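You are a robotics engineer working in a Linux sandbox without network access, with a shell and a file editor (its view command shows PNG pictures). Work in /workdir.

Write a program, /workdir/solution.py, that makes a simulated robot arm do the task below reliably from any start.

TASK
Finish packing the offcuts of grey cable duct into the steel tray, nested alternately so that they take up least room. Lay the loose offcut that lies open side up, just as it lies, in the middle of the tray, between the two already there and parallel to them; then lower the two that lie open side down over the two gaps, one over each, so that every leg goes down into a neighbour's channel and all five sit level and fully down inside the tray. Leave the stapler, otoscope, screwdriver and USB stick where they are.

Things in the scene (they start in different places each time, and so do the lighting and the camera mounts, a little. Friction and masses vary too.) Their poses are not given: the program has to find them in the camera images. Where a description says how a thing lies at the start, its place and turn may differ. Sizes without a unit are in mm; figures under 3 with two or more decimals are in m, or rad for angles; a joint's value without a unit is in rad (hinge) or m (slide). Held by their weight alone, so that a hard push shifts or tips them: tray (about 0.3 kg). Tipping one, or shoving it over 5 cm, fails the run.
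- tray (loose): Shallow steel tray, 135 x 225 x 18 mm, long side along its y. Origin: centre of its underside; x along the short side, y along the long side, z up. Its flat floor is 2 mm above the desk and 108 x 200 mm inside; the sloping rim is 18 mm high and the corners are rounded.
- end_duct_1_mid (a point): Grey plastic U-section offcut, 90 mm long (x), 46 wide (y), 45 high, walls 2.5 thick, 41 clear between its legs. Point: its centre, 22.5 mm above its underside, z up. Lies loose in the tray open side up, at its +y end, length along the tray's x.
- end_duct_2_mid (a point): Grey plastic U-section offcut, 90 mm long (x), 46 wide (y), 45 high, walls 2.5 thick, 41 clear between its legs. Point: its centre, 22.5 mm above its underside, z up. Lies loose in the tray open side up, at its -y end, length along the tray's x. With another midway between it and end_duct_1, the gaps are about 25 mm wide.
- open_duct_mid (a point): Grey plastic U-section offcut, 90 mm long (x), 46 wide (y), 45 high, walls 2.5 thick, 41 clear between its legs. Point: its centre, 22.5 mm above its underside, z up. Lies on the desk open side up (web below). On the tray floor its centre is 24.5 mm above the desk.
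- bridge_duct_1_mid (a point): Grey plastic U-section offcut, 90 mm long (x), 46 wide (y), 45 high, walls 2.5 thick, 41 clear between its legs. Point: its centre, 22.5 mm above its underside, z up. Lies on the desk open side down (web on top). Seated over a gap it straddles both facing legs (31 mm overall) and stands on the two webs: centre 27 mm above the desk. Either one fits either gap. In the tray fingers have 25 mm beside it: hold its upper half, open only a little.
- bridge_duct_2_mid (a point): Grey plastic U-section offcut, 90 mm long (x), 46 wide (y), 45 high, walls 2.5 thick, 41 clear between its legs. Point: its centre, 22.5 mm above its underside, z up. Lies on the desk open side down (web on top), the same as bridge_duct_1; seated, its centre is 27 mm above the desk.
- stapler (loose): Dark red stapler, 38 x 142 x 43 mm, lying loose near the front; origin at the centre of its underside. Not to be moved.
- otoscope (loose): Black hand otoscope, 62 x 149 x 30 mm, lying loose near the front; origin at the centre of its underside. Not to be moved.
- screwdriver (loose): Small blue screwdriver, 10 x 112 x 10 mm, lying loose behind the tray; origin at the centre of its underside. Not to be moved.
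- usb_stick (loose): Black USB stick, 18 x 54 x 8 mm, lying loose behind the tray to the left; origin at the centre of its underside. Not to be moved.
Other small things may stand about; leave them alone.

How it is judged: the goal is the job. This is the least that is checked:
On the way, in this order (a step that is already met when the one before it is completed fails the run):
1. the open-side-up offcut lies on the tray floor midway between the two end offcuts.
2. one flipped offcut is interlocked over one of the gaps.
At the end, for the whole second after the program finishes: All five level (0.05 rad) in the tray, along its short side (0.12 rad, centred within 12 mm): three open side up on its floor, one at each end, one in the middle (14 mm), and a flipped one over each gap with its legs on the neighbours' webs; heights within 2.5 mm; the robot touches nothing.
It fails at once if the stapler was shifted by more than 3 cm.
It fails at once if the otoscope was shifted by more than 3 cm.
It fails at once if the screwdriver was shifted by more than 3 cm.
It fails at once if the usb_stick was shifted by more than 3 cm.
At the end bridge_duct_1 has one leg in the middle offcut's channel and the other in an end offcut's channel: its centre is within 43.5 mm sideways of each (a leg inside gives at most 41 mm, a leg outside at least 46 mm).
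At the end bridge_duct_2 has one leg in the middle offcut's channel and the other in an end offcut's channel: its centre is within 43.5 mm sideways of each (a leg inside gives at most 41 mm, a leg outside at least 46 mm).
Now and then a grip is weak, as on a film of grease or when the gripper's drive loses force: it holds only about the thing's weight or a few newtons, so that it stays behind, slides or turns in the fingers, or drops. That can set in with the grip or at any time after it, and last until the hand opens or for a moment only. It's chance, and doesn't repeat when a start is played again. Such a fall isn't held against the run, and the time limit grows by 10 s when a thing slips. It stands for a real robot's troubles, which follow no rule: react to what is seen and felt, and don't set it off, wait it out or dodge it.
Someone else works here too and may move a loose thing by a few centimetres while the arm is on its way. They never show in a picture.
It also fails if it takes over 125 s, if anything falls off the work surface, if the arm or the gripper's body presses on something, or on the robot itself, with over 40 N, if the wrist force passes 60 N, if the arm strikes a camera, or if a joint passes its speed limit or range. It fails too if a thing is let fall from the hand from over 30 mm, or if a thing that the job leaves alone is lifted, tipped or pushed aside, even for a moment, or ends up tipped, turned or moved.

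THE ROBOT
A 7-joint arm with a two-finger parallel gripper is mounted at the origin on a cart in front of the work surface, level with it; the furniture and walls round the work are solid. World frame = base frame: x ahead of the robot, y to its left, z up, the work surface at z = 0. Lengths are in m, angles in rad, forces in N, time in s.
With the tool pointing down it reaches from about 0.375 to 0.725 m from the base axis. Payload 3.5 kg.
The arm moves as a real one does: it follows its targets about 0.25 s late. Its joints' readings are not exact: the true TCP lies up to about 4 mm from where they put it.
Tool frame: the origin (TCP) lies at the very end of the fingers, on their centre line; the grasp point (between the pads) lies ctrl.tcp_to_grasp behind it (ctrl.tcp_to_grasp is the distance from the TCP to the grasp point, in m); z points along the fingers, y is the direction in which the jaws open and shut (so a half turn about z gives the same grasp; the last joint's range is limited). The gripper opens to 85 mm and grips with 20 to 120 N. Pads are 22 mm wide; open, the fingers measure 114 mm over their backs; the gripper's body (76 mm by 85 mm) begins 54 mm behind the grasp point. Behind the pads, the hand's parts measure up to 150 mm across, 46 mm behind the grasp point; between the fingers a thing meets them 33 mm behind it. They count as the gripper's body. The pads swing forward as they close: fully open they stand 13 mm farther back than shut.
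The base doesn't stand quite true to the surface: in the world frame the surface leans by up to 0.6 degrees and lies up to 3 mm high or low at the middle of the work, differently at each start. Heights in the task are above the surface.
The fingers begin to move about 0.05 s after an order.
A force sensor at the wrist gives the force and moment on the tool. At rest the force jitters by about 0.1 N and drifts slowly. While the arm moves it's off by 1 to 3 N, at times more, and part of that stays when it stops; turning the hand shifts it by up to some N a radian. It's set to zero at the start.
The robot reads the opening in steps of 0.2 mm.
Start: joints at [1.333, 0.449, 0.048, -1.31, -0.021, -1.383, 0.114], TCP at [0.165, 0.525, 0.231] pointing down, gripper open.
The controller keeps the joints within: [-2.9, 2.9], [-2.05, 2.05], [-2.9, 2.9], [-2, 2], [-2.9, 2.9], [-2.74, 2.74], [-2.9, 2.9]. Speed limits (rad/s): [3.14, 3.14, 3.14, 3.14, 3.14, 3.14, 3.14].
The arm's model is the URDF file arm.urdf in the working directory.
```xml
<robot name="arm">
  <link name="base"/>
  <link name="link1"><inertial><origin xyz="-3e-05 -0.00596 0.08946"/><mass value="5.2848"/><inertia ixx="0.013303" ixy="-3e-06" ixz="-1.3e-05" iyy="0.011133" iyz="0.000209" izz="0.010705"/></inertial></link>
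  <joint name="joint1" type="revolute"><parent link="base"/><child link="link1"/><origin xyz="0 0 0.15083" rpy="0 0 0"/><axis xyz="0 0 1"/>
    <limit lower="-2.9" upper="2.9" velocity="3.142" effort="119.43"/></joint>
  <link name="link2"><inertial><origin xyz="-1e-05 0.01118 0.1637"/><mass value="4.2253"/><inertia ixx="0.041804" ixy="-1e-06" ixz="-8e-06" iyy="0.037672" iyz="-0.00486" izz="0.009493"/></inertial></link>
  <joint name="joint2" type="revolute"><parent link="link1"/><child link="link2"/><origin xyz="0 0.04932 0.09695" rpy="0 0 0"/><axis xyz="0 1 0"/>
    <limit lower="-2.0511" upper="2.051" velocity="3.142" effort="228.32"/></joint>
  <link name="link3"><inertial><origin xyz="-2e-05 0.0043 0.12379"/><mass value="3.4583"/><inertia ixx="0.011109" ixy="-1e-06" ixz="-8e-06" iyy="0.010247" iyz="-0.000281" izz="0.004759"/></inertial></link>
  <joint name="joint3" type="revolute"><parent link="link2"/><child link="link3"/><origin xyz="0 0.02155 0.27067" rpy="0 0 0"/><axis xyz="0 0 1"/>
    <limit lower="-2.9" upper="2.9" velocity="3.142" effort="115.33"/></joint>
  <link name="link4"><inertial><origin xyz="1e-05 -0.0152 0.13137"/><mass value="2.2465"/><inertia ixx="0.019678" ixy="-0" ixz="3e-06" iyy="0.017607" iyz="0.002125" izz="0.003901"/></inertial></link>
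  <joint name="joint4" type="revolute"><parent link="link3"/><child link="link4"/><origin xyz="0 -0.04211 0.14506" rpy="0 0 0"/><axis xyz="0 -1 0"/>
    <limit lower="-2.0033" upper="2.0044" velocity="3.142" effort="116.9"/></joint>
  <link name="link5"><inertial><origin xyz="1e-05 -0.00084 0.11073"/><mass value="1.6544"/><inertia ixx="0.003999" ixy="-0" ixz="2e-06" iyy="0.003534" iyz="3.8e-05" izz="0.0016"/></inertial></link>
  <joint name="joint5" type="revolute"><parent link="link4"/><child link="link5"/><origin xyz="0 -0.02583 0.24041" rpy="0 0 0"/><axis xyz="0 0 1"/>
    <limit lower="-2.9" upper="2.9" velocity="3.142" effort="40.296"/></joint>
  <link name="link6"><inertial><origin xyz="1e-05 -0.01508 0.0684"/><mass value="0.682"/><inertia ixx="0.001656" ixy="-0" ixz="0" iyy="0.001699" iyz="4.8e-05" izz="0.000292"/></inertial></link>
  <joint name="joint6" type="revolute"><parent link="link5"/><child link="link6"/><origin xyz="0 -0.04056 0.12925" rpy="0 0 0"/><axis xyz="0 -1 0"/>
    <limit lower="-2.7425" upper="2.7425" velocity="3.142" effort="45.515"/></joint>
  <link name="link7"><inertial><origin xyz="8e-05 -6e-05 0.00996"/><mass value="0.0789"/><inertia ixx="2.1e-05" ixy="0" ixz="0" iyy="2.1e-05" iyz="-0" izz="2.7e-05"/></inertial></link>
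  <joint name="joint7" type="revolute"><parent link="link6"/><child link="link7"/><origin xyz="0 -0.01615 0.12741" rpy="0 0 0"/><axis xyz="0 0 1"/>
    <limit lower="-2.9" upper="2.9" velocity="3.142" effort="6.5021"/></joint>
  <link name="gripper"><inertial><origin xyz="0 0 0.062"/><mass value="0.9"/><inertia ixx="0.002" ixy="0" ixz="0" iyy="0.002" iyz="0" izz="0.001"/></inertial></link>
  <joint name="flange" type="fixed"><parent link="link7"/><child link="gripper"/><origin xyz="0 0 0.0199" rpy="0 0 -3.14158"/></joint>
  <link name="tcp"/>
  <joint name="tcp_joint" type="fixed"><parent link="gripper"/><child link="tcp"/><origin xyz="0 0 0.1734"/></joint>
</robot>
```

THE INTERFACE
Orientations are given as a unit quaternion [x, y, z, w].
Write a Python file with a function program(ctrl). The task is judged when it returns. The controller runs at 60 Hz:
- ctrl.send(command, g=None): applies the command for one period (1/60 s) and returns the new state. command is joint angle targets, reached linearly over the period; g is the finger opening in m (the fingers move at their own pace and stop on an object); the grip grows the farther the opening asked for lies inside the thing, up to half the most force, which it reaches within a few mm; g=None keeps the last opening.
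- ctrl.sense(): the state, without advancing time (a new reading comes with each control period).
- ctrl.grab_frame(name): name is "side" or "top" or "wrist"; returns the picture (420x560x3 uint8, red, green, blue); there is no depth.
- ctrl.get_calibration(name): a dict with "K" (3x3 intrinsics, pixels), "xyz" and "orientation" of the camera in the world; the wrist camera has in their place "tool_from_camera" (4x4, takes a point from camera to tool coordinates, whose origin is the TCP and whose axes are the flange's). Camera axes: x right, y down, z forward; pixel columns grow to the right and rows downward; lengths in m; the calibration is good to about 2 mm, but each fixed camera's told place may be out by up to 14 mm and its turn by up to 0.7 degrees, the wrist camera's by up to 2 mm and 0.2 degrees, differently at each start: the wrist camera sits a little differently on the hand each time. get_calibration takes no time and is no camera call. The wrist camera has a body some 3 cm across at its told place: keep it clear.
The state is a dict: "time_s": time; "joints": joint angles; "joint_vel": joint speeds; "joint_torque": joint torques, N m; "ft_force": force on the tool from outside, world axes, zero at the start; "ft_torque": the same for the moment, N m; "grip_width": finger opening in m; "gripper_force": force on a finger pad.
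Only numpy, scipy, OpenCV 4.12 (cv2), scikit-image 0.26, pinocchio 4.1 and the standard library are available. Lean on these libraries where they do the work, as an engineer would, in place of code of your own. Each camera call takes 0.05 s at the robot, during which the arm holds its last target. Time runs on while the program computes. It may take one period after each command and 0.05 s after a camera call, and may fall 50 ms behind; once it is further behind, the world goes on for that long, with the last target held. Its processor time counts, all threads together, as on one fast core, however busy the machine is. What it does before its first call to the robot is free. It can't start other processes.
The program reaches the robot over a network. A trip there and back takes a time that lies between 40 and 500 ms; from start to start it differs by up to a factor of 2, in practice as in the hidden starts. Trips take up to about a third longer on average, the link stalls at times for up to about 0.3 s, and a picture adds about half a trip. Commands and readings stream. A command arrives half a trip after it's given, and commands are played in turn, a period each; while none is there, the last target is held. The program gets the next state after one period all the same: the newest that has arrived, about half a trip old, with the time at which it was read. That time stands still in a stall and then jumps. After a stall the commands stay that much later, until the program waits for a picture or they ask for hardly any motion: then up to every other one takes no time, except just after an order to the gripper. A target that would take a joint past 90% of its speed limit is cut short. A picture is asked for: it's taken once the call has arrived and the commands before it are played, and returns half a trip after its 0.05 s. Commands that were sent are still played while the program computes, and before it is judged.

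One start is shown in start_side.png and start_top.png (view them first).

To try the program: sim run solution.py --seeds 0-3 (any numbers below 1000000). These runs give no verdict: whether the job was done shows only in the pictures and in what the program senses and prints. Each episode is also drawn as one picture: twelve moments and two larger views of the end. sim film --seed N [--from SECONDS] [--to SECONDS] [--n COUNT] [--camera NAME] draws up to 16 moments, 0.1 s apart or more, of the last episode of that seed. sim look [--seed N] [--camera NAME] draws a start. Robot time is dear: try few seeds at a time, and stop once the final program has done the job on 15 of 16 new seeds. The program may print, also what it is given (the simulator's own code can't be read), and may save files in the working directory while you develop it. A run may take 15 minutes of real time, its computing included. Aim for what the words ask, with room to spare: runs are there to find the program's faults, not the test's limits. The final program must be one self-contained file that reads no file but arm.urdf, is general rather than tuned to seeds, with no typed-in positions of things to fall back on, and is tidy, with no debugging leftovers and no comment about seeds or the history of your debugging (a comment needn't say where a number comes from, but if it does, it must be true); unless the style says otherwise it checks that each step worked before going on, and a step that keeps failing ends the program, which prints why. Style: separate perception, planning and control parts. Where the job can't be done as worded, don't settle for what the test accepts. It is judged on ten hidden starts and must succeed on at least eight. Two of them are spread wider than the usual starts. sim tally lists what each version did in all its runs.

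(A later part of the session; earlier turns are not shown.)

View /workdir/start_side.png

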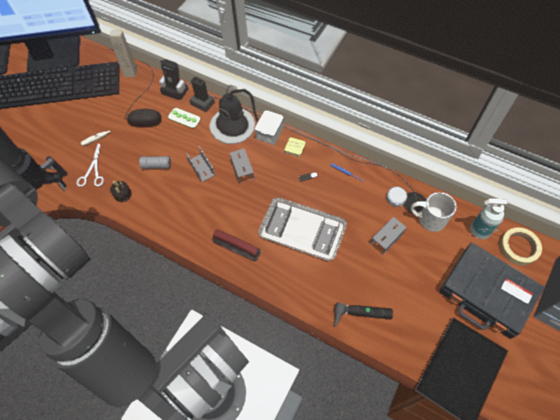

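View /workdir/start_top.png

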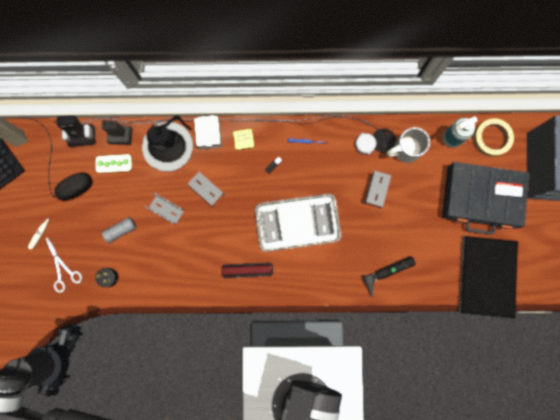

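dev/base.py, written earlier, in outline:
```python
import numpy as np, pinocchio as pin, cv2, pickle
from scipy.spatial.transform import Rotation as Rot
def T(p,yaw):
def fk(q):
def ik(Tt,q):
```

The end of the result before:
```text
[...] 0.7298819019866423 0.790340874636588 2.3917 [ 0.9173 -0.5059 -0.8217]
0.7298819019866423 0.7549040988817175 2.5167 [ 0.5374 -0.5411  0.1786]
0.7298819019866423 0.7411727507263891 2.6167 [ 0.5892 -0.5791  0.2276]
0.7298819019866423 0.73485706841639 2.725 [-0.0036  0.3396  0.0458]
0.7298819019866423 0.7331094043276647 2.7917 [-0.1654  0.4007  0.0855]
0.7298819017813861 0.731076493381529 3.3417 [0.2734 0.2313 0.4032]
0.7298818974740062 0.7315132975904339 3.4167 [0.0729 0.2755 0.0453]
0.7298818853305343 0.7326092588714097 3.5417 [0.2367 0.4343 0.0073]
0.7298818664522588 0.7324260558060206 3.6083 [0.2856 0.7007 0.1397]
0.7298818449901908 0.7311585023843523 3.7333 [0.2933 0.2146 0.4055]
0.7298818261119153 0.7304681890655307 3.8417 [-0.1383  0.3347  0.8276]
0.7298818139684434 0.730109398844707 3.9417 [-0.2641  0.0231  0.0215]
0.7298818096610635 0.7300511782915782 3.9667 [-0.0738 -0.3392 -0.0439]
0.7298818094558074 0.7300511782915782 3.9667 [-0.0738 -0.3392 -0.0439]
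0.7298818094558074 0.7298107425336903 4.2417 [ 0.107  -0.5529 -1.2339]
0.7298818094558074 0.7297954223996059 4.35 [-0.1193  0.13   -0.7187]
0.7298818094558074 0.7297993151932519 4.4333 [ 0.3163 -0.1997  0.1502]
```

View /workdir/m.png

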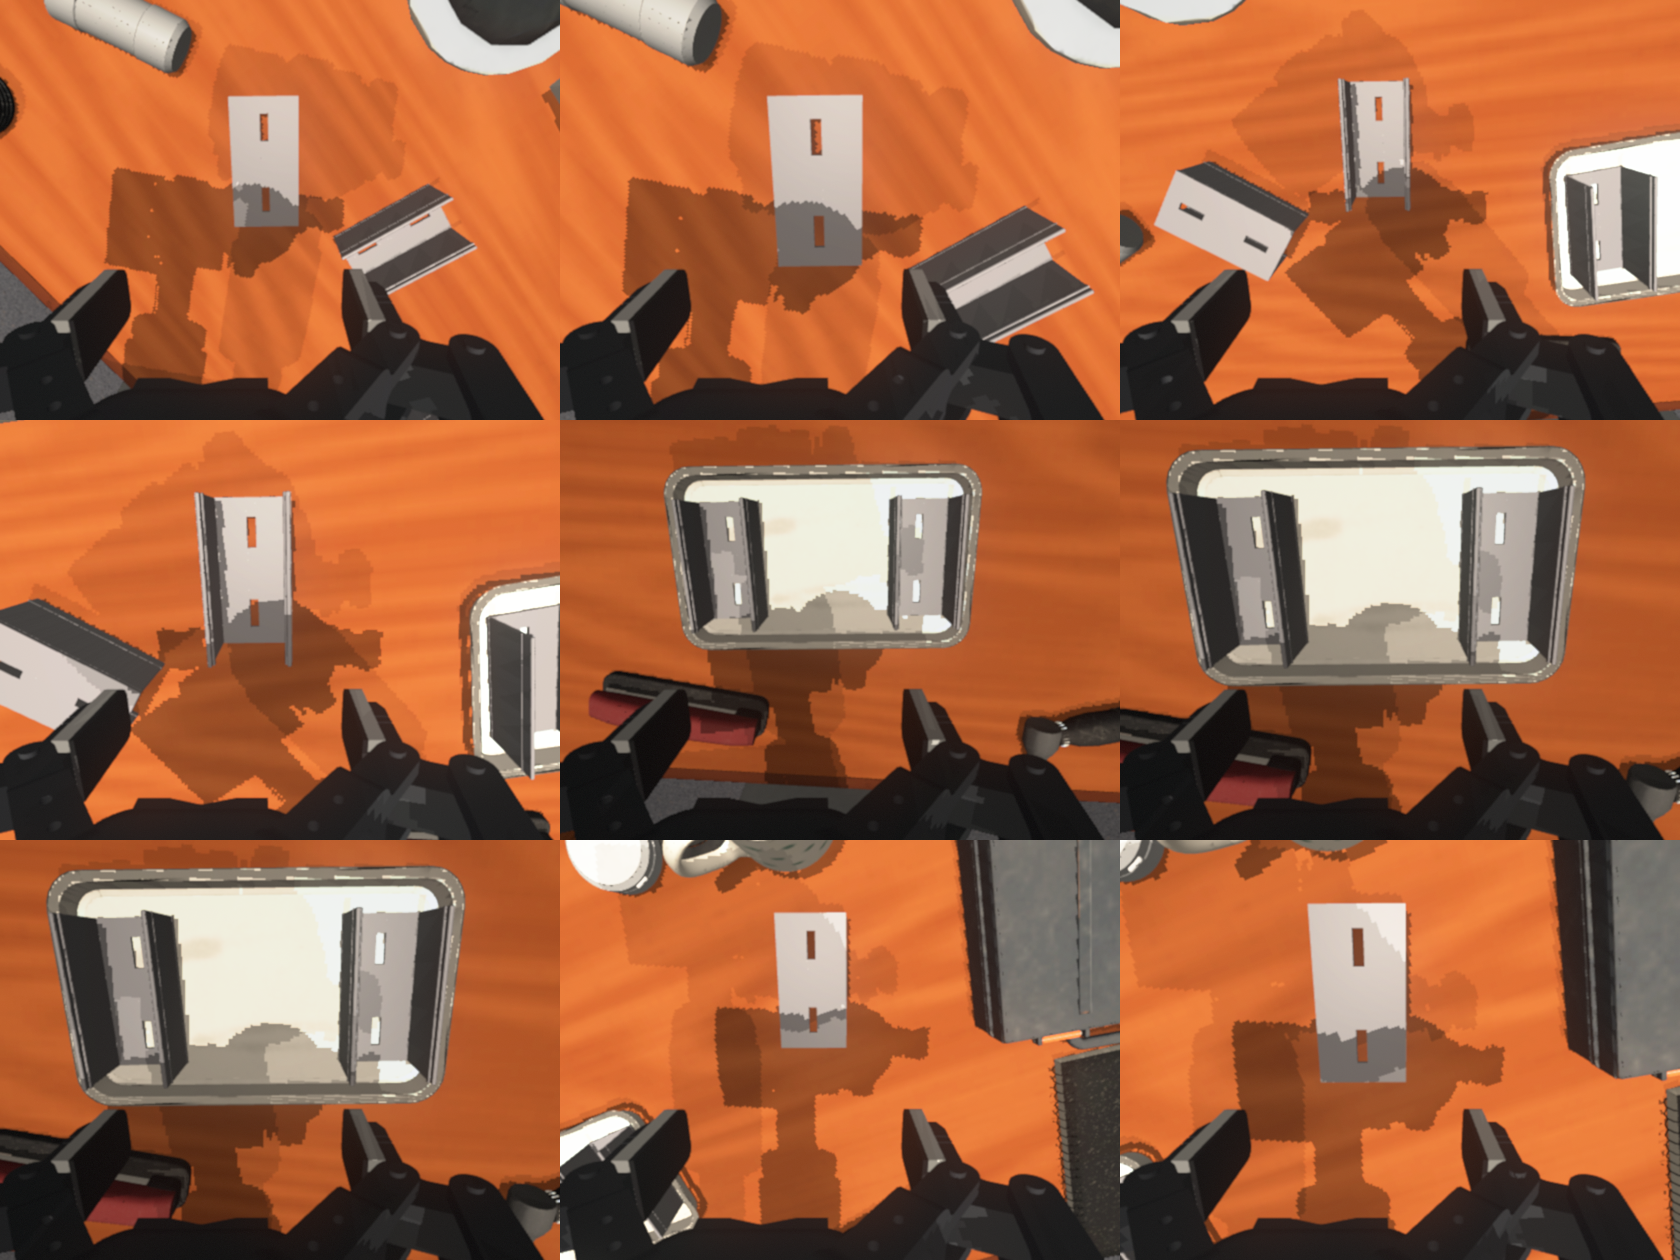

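```bash
cd /workdir; python -c "
import pickle,cv2,numpy as np
c,top,side,shots,log=pickle.load(open('dev/d_277952.pkl','rb'))
z=lambda a,k:cv2.resize(a[...,::-1],None,fx=k,fy=k,interpolation=cv2.INTER_CUBIC)
a=z(shots[5][1][20:270,40:470],4)
b=np.hstack([z(shots[3][1][60:260,170:320],4),z(shots[1][1][180:380,340:540],4),z(shots[3][1][180:380,480:560],4)])
cv2.imwrite('m.png',np.vstack([a,b]))
"
```

View /workdir/m.png

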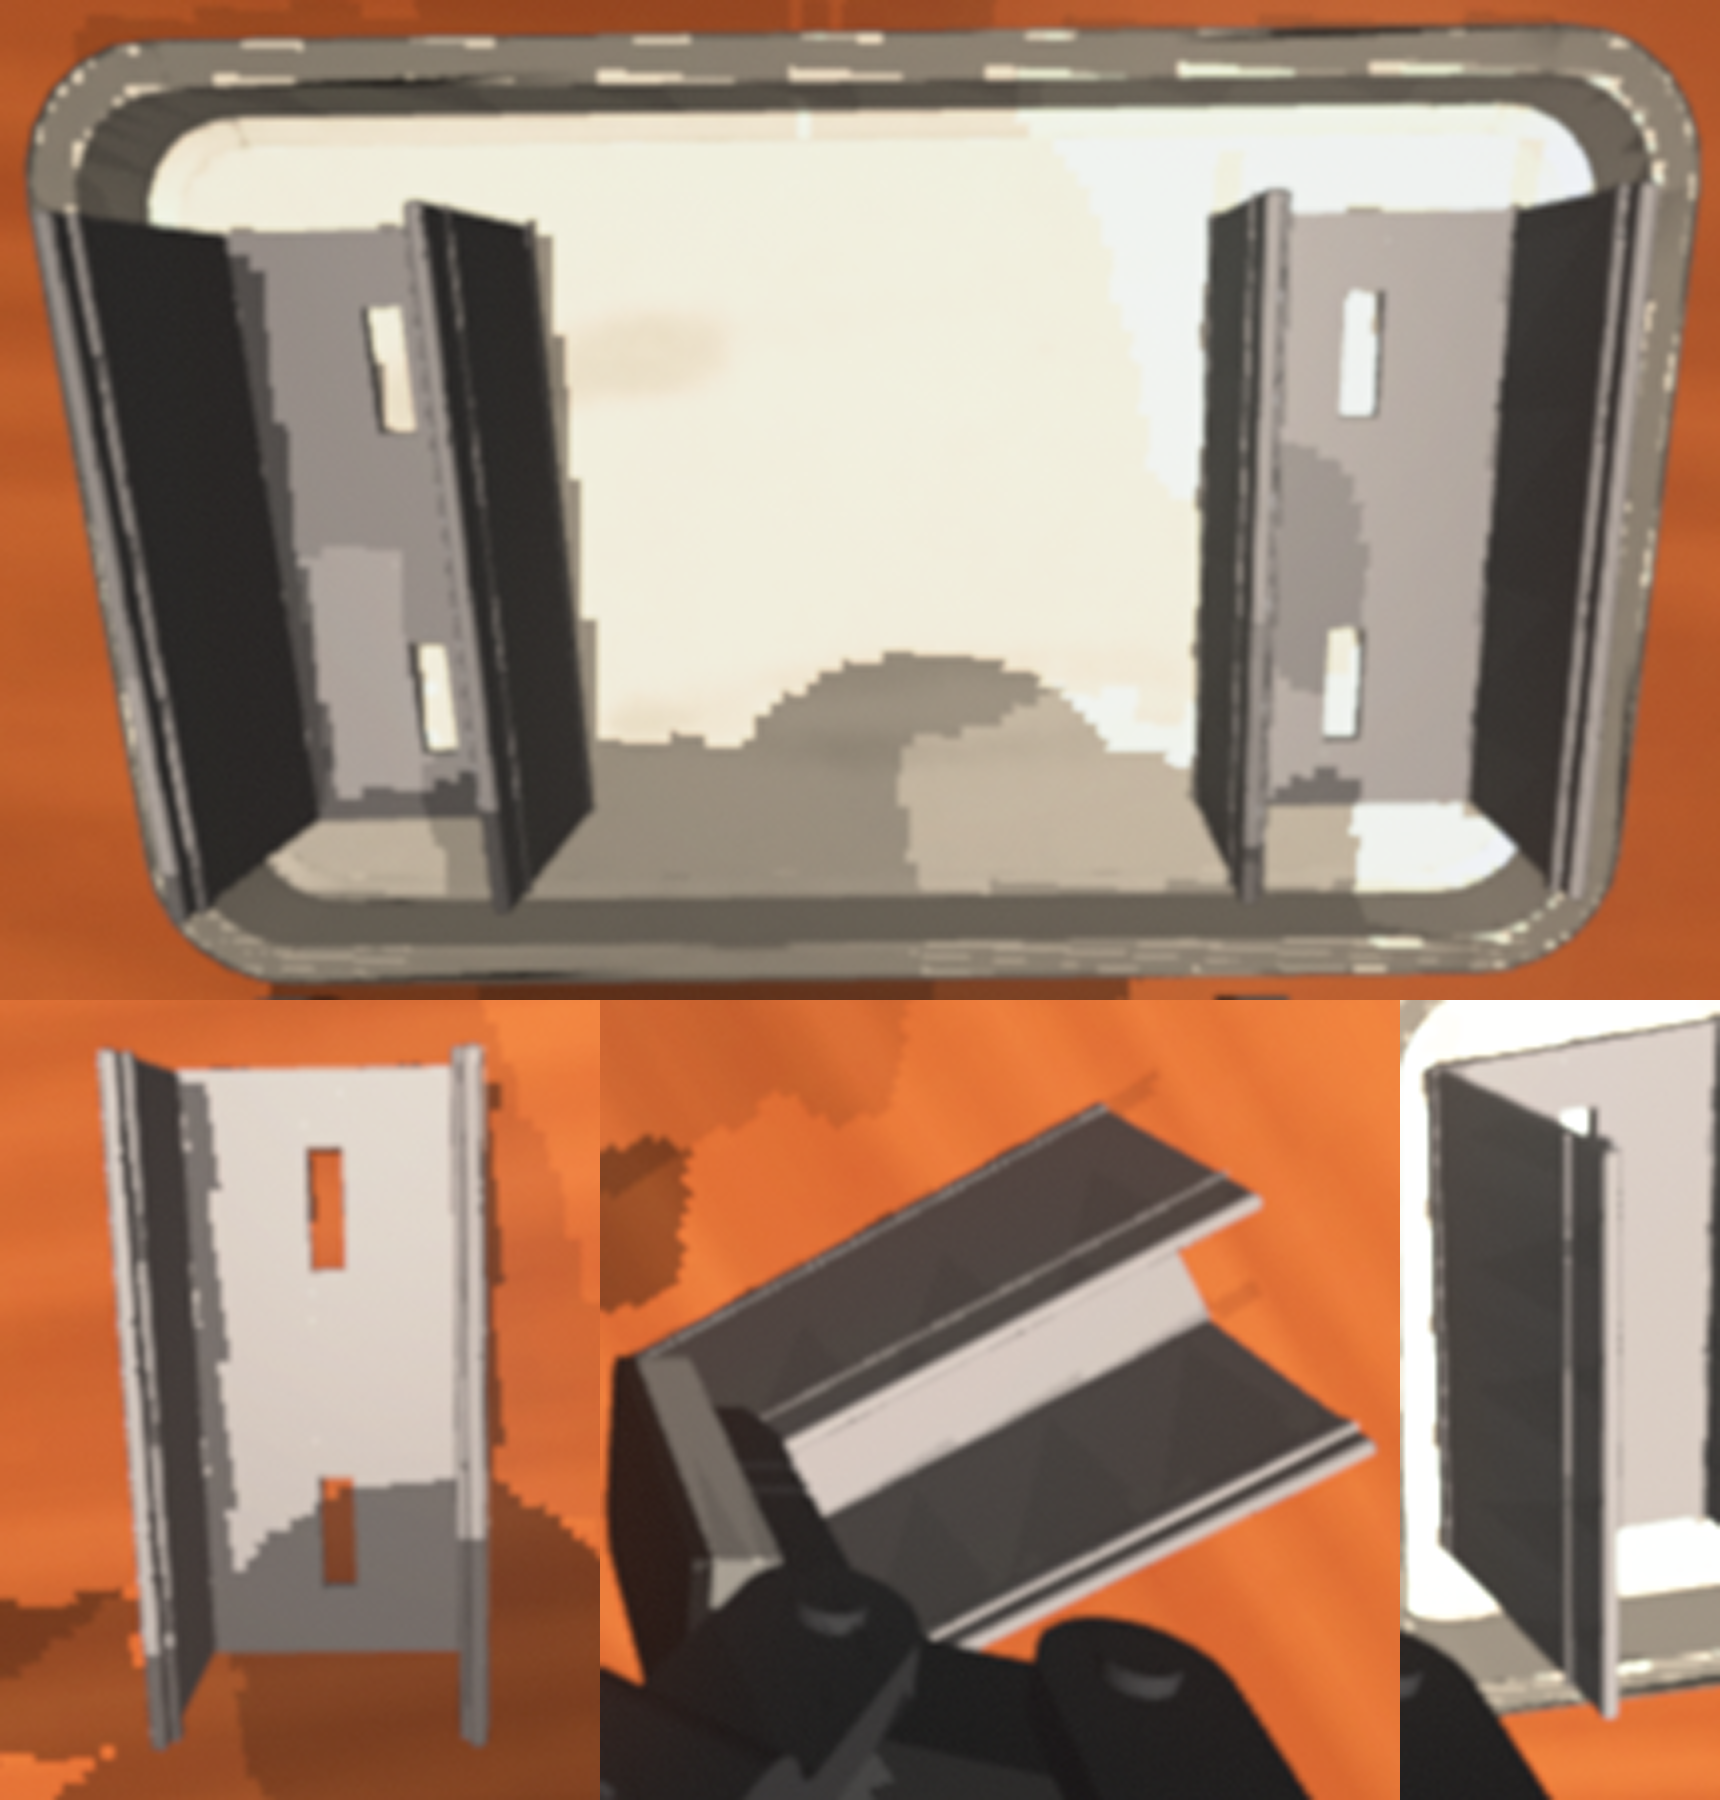

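```bash
cd /workdir; cat > dev/a_head.py <<'E'
"""Nest five cable-duct offcuts in a steel tray.

Perception finds the tray and the loose offcuts roughly in the top camera and then fits edge
models of them to wrist pictures. Planning turns those poses into seats, grasps and joint
paths. Control streams the paths while it watches the wrist force and the grip. The job, at
the end of the file, runs look - pick - look - place - check for each offcut.

Poses are 4x4 matrices. An offcut's frame has its origin at its centre, x along its length
and z towards its open side.
"""
import itertools
from dataclasses import dataclass
from functools import cached_property

import cv2
import numpy as np
import pinocchio as pin
from scipy.spatial.transform import Rotation

# ------------------------------------------------------------------------------ geometry

LENGTH, WIDTH, HEIGHT, WALL = 0.090, 0.046, 0.045, 0.0025
SLOT_CENTRE, SLOT_LENGTH, SLOT_WIDTH = 0.0225, 0.018, 0.005
TRAY_WIDTH, TRAY_LENGTH, TRAY_RIM, TRAY_FLOOR = 0.135, 0.225, 0.018, 0.002
PITCH = WIDTH + 0.025                   # between neighbouring open-side-up offcuts
OPEN_UP, OPEN_DOWN = 0.0, np.pi         # an offcut's roll about its length


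def make_pose(xyz, yaw=0.0, roll=0.0, pitch=0.0):
    pose = np.eye(4)
    pose[:3, :3] = pin.rpy.rpyToMatrix(roll, pitch, yaw)
    pose[:3, 3] = xyz
    return pose


def shifted(pose, offset):
    """The pose moved by an offset given in world axes."""
    return make_pose(offset) @ pose


def transform(pose, points):
    return points @ pose[:3, :3].T + pose[:3, 3]


def yaw_of(pose):
    return np.arctan2(pose[1, 0], pose[0, 0])


def wrap_half_turn(angle):
    """The angle modulo a half turn, between -pi/2 and pi/2."""
    return (angle + np.pi / 2) % np.pi - np.pi / 2


def tilt_of(pose):
    """The angle between the pose's z axis and the vertical, up or down."""
    return np.arccos(min(1.0, abs(pose[2, 2])))


def distance(a, b):
    """The horizontal distance between two poses."""
    return np.linalg.norm(a[:2, 3] - b[:2, 3])


E
cat > dev/b_perc.py <<'E'
# ---------------------------------------------------------------------------- perception

class EdgeModel:
    """Points along a thing's edges, and the boxes it is made of.

    Each edge is (start, end, normal of one face, normal of the other, bend), where bend is
    1 for an outer corner, -1 for an inner corner and 0 for an outline on a single face.
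    """

    def __init__(self, edges, boxes, spacing):
        rows = []
        for start, end, normal_a, normal_b, bend in edges:
            start, end = np.array(start), np.array(end)
            size = np.linalg.norm(end - start)
            count = max(1, round(size / spacing))
            for share in (np.arange(count) + 0.5) / count:
                rows.append([*(start + share * (end - start)), *((end - start) / size),
                             *normal_a, *normal_b, bend])
        rows = np.array(rows)
        self.points, self.tangents, self.normals_a, self.normals_b = np.split(rows[:, :12], 4, 1)
        self.bends = rows[:, 12]
        self.boxes = np.array(boxes).reshape(-1, 2, 3)


def duct_model():
    x, y, z = LENGTH / 2, WIDTH / 2, HEIGHT / 2
    profile = np.array([(-y, -z), (y, -z), (y, z), (y - WALL, z), (y - WALL, WALL - z),
                        (WALL - y, WALL - z), (WALL - y, z), (-y, z)])
    sides = np.roll(profile, -1, 0) - profile
    sides /= np.linalg.norm(sides, axis=1, keepdims=True)
    normals = [(0, dz, -dy) for dy, dz in sides]
    edges = []
    for i, corner in enumerate(profile):
        bend = -1 if i in (4, 5) else 1
        edges.append(((-x, *corner), (x, *corner), normals[i - 1], normals[i], bend))
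        for end in (-1, 1):
            edges.append(((end * x, *corner), (end * x, *profile[(i + 1) % 8]),
                          normals[i], (end, 0, 0), 1))
    for end, (level, facing) in itertools.product((-1, 1), ((-z, -1), (WALL - z, 1))):
        slot = [(end * SLOT_CENTRE + a * SLOT_LENGTH / 2, b * SLOT_WIDTH / 2, level)
                for a, b in ((-1, -1), (1, -1), (1, 1), (-1, 1))]
        edges += [(slot[i - 1], slot[i], (0, 0, facing), (0, 0, facing), 0) for i in range(4)]
    boxes = [((-x, -y, -z), (x, y, WALL - z)), ((-x, -y, -z), (x, WALL - y, z)),
             ((-x, y - WALL, -z), (x, y, z))]
    return EdgeModel(edges, boxes, spacing=0.004)


def tray_model():
    """The straight parts of the rim's outline."""
    x, y, corner, up = TRAY_WIDTH / 2, TRAY_LENGTH / 2, 0.025, (0, 0, 1)
    edges = []
    for side in (-1, 1):
        edges.append(((side * x, corner - y, TRAY_RIM), (side * x, y - corner, TRAY_RIM), up, up, 0))
        edges.append(((corner - x, side * y, TRAY_RIM), (x - corner, side * y, TRAY_RIM), up, up, 0))
    return EdgeModel(edges, [], spacing=0.005)


DUCT, TRAY = duct_model(), tray_model()


def hand_boxes(opening):
    """Boxes in the tool frame that cover the gripper as the wrist camera sees it."""
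    inner = opening / 2 - 0.003
    boxes = [((-0.040, -0.045, -0.15), (0.040, 0.045, -0.085))]
    for side in (-1, 1):
        for x, near, far, back, front in ((0.014, inner, inner + 0.020, -0.050, 0.0),
                                          (0.022, inner - 0.004, inner + 0.045, -0.110, -0.038)):
            low, high = sorted((side * near, side * far))
            boxes.append(((-x, low, back), (x, high, front)))
    return np.array(boxes)


def hidden_by(eye, points, pose, boxes):
    """Which points have one of a thing's boxes between them and the eye."""
    inverse = np.linalg.inv(pose)
    origin = transform(inverse, eye)
    rays = (transform(inverse, points) - origin)[:, None, :] + 1e-12
    first, second = (boxes[:, 0] - origin) / rays, (boxes[:, 1] - origin) / rays
    enter, leave = np.minimum(first, second).max(2), np.maximum(first, second).min(2)
    return ((enter < leave) & (enter < 0.997) & (leave > 0)).any(1)


def redness(image):
    """Near zero for grey things and large for the wooden desk, in light or shadow."""
    image = image.astype(np.float32)
    return (image[..., 0] - image[..., 2]) / (image.sum(2) + 30)


@dataclass
class Fit:
    pose: np.ndarray
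    score: float        # share of the visible model edges that the picture confirms


class View:
    """A wrist picture, with the camera's pose, to which edge models can be fitted."""

    DIRECTIONS = 12
    REACH = 9.0         # pixels over which an edge attracts a coarse guess

    def __init__(self, image, calibration, tool, opening):
        self.image, self.K, self.tool = image, calibration["K"], tool
        camera = tool @ calibration["tool_from_camera"]
        self.eye = camera[:3, 3]
        self.projection = self.K @ np.linalg.inv(camera)[:3]
        self.hand = (tool, hand_boxes(opening))
        brightness = np.log(image.astype(np.float32).mean(2) + 25)
        channels = cv2.GaussianBlur(np.dstack([brightness, 2.5 * redness(image)]), (0, 0), 0.6)
        self.gradient = np.dstack([cv2.Sobel(channels, cv2.CV_32F, *order, scale=1 / 8)
                                   for order in ((1, 0), (0, 1))])

    @cached_property
    def closeness(self):
        """For each edge direction, a map that is 1 on such edges and fades to 0 away from them."""
        dx, dy = self.gradient[..., :2], self.gradient[..., 2:]
        strongest = np.argmax(dx ** 2 + dy ** 2, 2)[..., None]
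        dx, dy = (np.take_along_axis(d, strongest, 2)[..., 0] for d in (dx, dy))
        edges = cv2.Canny((1000 * dx).astype(np.int16), (1000 * dy).astype(np.int16),
                          25, 50, L2gradient=True) > 0
        rows, columns = np.nonzero(edges)
        angles = np.arctan2(dy[edges], dx[edges])
        maps = []
        for direction in np.arange(self.DIRECTIONS) * np.pi / self.DIRECTIONS:
            chosen = abs(wrap_half_turn(angles - direction)) < np.pi / self.DIRECTIONS
            blank = np.ones(edges.shape, np.uint8)
            blank[rows[chosen], columns[chosen]] = 0
            away = cv2.distanceTransform(blank, cv2.DIST_L2, 3)
            maps.append(np.maximum(0, 1 - away / self.REACH))
        return np.array(maps)

    def project(self, points):
        projected = points @ self.projection[:, :3].T + self.projection[:, 3]
        return projected[..., :2] / projected[..., 2:]

    def _in_picture(self, pixels):
        height, width = self.image.shape[:2]
        return (pixels > 3).all(-1) & (pixels < (width - 4, height - 4)).all(-1)

    def _edge_normals(self, points, tangents):
        along = self.project(points + 1e-4 * tangents) - self.project(points)
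        along /= np.linalg.norm(along, axis=1, keepdims=True) + 1e-12
        return along[:, ::-1] * (1, -1)

    def _visible_edges(self, model, pose, others):
        """Indices of the model points that should show as edges, and the sign of the change in
        brightness across each (0 if unknown): faces that look up are brighter than walls."""
        points, rotation = transform(pose, model.points), pose[:3, :3]
        normals_a, normals_b = model.normals_a @ rotation.T, model.normals_b @ rotation.T
        to_eye = self.eye - points
        to_eye /= np.linalg.norm(to_eye, axis=1, keepdims=True)
        facing = np.array([(normals * to_eye).sum(1) for normals in (normals_a, normals_b)])
        crease = (facing.min(0) > 0.06) & (model.bends != 0)
        contrast = normals_a[:, 2] - normals_b[:, 2]
        pixels = self.project(points)
        seen = (facing.max(0) > 0) & self._in_picture(pixels) & ~(crease & (abs(contrast) < 0.4))
        for thing in [(pose, model.boxes), self.hand] + [(other, DUCT.boxes) for other in others]:
            seen[seen] = ~hidden_by(self.eye, points[seen], *thing)
        onto_a = self.project(points - 1e-4 * model.bends[:, None] * normals_b) - pixels
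        across = self._edge_normals(points, model.tangents @ rotation.T)
        signs = np.sign((onto_a * across).sum(1) * contrast) * crease
        return np.flatnonzero(seen), signs[seen]

    def _edge_strength(self, pixels, normals, signs, offsets):
        """Edge strength, 0 to 1, at offsets along each point's normal."""
        places = (pixels[:, None] + offsets[:, None] * normals[:, None]).astype(np.float32)
        gradient = cv2.remap(self.gradient, places, None, cv2.INTER_LINEAR)
        nx, ny = normals[:, None, :1], normals[:, None, 1:]
        across = gradient[..., :2] * nx + gradient[..., 2:] * ny
        along = gradient[..., :2] * ny - gradient[..., 2:] * nx
        across[..., 0] *= across[..., 0] * signs[:, None] >= 0
        across[..., 1] *= signs[:, None] == 0
        strength = np.maximum(0, np.linalg.norm(across, axis=2) - np.linalg.norm(along, axis=2))
        return strength / (strength + 0.04)

    def _nearest_edges(self, pixels, normals, signs, reach):
        """Offset to and strength of the best edge within reach of each point."""
        offsets = np.arange(-reach - 0.5, reach + 0.75, 0.5)
        strength = self._edge_strength(pixels, normals, signs, offsets)
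        left, middle, right = strength[:, :-2], strength[:, 1:-1], strength[:, 2:]
        peaks = middle * ((middle >= left) & (middle > right))
        best = np.argmax(peaks * np.exp(-0.7 * (offsets[1:-1] / reach) ** 2), 1)
        at = np.arange(len(best)), best
        curvature = np.minimum(left[at] - 2 * middle[at] + right[at], -1e-6)
        between = np.clip(0.5 * (left[at] - right[at]) / curvature, -0.5, 0.5)
        return offsets[1:-1][best] + 0.5 * between, peaks[at]

    def refine(self, model, guess, spread, others=()):
        """Pull the model onto the picture's edges. spread says how far the guess may be out,
        in x, y, z and in turns about them."""
        pose, moved, stiffness = guess.copy(), np.zeros(6), np.diag(9 / np.square(spread))
        for step, reach in enumerate((6, 5, 4, 3, 2.5, 2, 1.5, 1.5)):
            if step % 3 == 0:
                seen, signs = self._visible_edges(model, pose, others)
                if len(seen) < 25:
                    return Fit(guess, 0.0)
            points = transform(pose, model.points[seen])
            pixels = self.project(points)
            normals = self._edge_normals(points, model.tangents[seen] @ pose[:3, :3].T)
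            errors, strength = self._nearest_edges(pixels, normals, signs, reach)
            slopes = np.stack([((self.project(points + 1e-5 * axis) - pixels) * normals).sum(1)
                               for axis in np.eye(3)], 1) / 1e-5
            jacobian = np.hstack([slopes, np.cross(points - pose[:3, 3], slopes)])
            weighted = jacobian.T * (strength ** 2 / (1 + (2 * errors / reach) ** 2))
            change = np.linalg.solve(weighted @ jacobian + stiffness,
                                     weighted @ errors - stiffness @ moved)
            moved += change
            pose[:3, 3] += change[:3]
            pose[:3, :3] = pin.exp3(change[3:]) @ pose[:3, :3]
        support = np.minimum(1, strength / 0.55) * np.exp(-0.5 * (errors / 1.2) ** 2)
        return Fit(pose, support.mean())

    def rank(self, model, guesses, offsets, others=()):
        """Coarse scores, one row for each guess and one column for each offset added to it."""
        scores = np.zeros((len(guesses), len(offsets)))
        shifts = (offsets @ self.projection[:, :3].T).astype(np.float32)
        _, height, width = self.closeness.shape
        for row, guess in zip(scores, guesses):
            seen, _ = self._visible_edges(model, guess, others)
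            if len(seen) < 25:
                continue
            seen = seen[np.linspace(0, len(seen) - 1, 70).astype(int)]
            points = transform(guess, model.points[seen])
            normals = self._edge_normals(points, model.tangents[seen] @ guess[:3, :3].T)
            angles = np.arctan2(normals[:, 1], normals[:, 0])
            maps = np.round(angles / np.pi * self.DIRECTIONS).astype(np.int32) % self.DIRECTIONS
            base = (points @ self.projection[:, :3].T + self.projection[:, 3]).astype(np.float32)
            u, v, depth = (base[:, i] + shifts[:, i, None] for i in range(3))
            u = np.clip(u / depth + 0.5, 0, width - 1).astype(np.int32)
            v = np.clip(v / depth + 0.5, 0, height - 1).astype(np.int32)
            row[:] = self.closeness.take((maps * height + v) * width + u).mean(1)
        return scores

    def search(self, model, guesses, offsets, spread, others=(), tries=6):
        """The best fit from the most promising of the guesses, each moved by each offset."""
        scores = self.rank(model, guesses, offsets, others)
        fits = []
        for _ in range(tries):
            row, column = np.unravel_index(np.argmax(scores), scores.shape)
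            fits.append(self.refine(model, shifted(guesses[row], offsets[column]), spread, others))
            scores[row, np.linalg.norm(offsets - offsets[column], axis=1) < 0.005] = -1
        best = max(fits, key=lambda fit: fit.score)
        return max(best, self.refine(model, best.pose, spread, others), key=lambda fit: fit.score)


def grid(radius, step, heights=(0.0,)):
    """Offsets that fill a horizontal disc at each of the heights."""
    line = np.arange(-round(radius / step), round(radius / step) + 1) * step
    offsets = np.array(list(itertools.product(line, line, heights)))
    return offsets[np.hypot(offsets[:, 0], offsets[:, 1]) <= radius + step / 2]


def turned(pose, angle):
    """The pose turned about the vertical through its origin."""
    result = pose.copy()
    result[:3, :3] = pin.exp3(np.array([0, 0, angle])) @ pose[:3, :3]
    return result


LYING_LEVEL = (0.03, 0.03, 0.01, 0.01, 0.01, 0.3)      # spread of a fit to a level thing
LYING_ANYHOW = (0.03, 0.03, 0.03, 0.3, 0.3, 0.3)

E
cat > dev/viz.py <<'E'
import cv2,numpy as np
def draw(S,view,items,k=2):
    im=cv2.resize(view.image[...,::-1],None,fx=k,fy=k,interpolation=cv2.INTER_CUBIC).copy()
    ducts=[f.pose for m,f in items if m is S.DUCT]
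    for j,(m,f) in enumerate(items):
        seen,s=view._visible_edges(m,f.pose,[d for d in ducts if d is not f.pose])
        for p,g in zip(view.project(S.transform(f.pose,m.points[seen])),s):
            cv2.circle(im,tuple(np.round((p+.5)*k-.5).astype(int)),1,(0,255,0) if g==0 else (255,80,0),-1)
        cv2.putText(im,'%.2f'%f.score,(10+70*j,25),0,.7,(255,255,255),2)
    return im
def tile(ims,n,name='m.png'):
    while len(ims)%n: ims.append(ims[0]*0)
    cv2.imwrite(name,np.vstack([np.hstack(ims[i:i+n]) for i in range(0,len(ims),n)]))
E
cat > dev/t2.py <<'E'
import sys;sys.path.insert(0,'dev')
import base,viz,pickle,time,numpy as np,S,cv2
from S import *
np.set_printoptions(precision=4,suppress=True)
c,top,side,shots,log=pickle.load(open('dev/d_277952.pkl','rb'))
ims=[]
def pr(f): print('  ',f.pose[:3,3]*1000,pin.rpy.matrixToRpy(f.pose[:3,:3].copy()),round(f.score,2))
for (tag,x,y,a),im,q,qc in shots:
    t=time.time();v=View(im,c['wrist'],base.fk(q),.085);print(tag)
    if tag=='duct':
        fs=[v.search(DUCT,[make_pose((x,y,.0225),a+d,r) for d in np.arange(-.3,.31,.1)],grid(.05,.004),LYING_LEVEL) for r in (0,np.pi)]
        for f in fs: pr(f)
        f=max(fs,key=lambda f:f.score);it=[(DUCT,f)];pr(v.refine(DUCT,f.pose,LYING_ANYHOW))
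        if fs[1] is f and v.tool[2,3]<.1:
            A=f.pose@np.array([[0,1e-4,-.05],[1e-4,0,-.03],[0,0,-.0225],[0,0,1]])
            cv2.imwrite('rect.png',cv2.warpPerspective(im,v.projection@A,(600,1000),flags=cv2.WARP_INVERSE_MAP|cv2.INTER_CUBIC)[...,::-1])
    else:
        tr=v.search(TRAY,[make_pose((x,y,0),a+d) for d in np.arange(-.2,.21,.05)],grid(.05,.004),(.03,.03,.003,.01,.01,.3));it=[(TRAY,tr)]
        for s in(-1,1):
            g=tr.pose@make_pose((0,s*PITCH,.0245))
            it.append((DUCT,v.search(DUCT,[turned(g,d) for d in(-.06,0,.06)],grid(.012,.002),LYING_LEVEL)))
        for m,f in it: pr(f)
    print(time.time()-t)
    ims.append(viz.draw(S,v,it)[:640])
viz.tile([ims[i] for i in (1,2,3,4,5,7)],2)
E
cat dev/a_head.py dev/b_perc.py > dev/S.py; OMP_NUM_THREADS=1 python dev/t2.py
```

View /workdir/m.png

View /workdir/rect.png

```text
duct
   [493.4672 366.7376  40.1054] [-0.0084  0.0003  0.959 ] 0.44
   [491.3087 368.137   23.8931] [-3.1414 -0.0004  0.952 ] 0.9
   [491.2566 368.6022  24.3686] [-3.1266 -0.0187  0.9518] 0.91
0.4667065143585205
duct
   [491.2543 368.0974  22.8723] [ 0.0002 -0.0026  0.9519] 0.37
   [491.1562 367.9881  22.5327] [-3.1411 -0.0007  0.9524] 0.91
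   [490.9934 368.2318  22.6095] [-3.1274 -0.0065  0.9516] 0.91
0.3278181552886963
duct
   [537.9328 252.23    23.4799] [ 0.0022  0.0004 -0.0827] 0.76
   [536.5959 251.911   11.6383] [ 3.1413  0.0002 -0.0809] 0.64
   [537.9788 252.3339  23.3011] [ 0.0099  0.0037 -0.0812] 0.75
0.18624591827392578
duct
   [537.9771 251.7614  22.7816] [ 0.0033 -0.0001 -0.0842] 0.75
   [535.8304 251.9002  21.8008] [ 3.1415  0.0001 -0.082 ] 0.61
   [538.0593 252.055   21.9062] [ 0.0154  0.0054 -0.0819] 0.72
0.20998382568359375
tray
   [460.2204   8.2989   1.0951] [0.0002 0.0024 0.07  ] 0.98
   [465.9908 -64.3762  22.8962] [-0.0045  0.0029  0.0838] 0.82
   [454.7682  80.3726  23.0622] [0.005  0.0027 0.0855] 0.79
0.2532515525817871
tray
   [460.1604   8.4099   0.818 ] [0.0009 0.0046 0.0721] 0.97
   [466.1019 -64.1928  23.2711] [-0.0043  0.0051  0.0833] 0.81
   [454.8165  80.4334  23.428 ] [0.0082 0.0045 0.0854] 0.79
0.23831582069396973
duct
   [ 578.375  -285.8895   39.8003] [-0.0029 -0.0003 -0.3479] 0.42
   [ 577.8151 -282.8589   24.7328] [-3.1413 -0.0004 -0.3475] 0.9
   [ 578.3364 -282.7456   25.1638] [-3.1252 -0.0256 -0.3498] 0.91
0.2088007926940918
duct
   [ 579.5011 -286.0216   34.0925] [-0.0042 -0.0003 -0.348 ] 0.42
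   [ 577.8937 -282.6099   23.1638] [-3.1412 -0.0006 -0.3484] 0.9
   [ 578.1631 -282.5161   23.3951] [-3.1313 -0.0145 -0.3496] 0.91
0.2526082992553711
```

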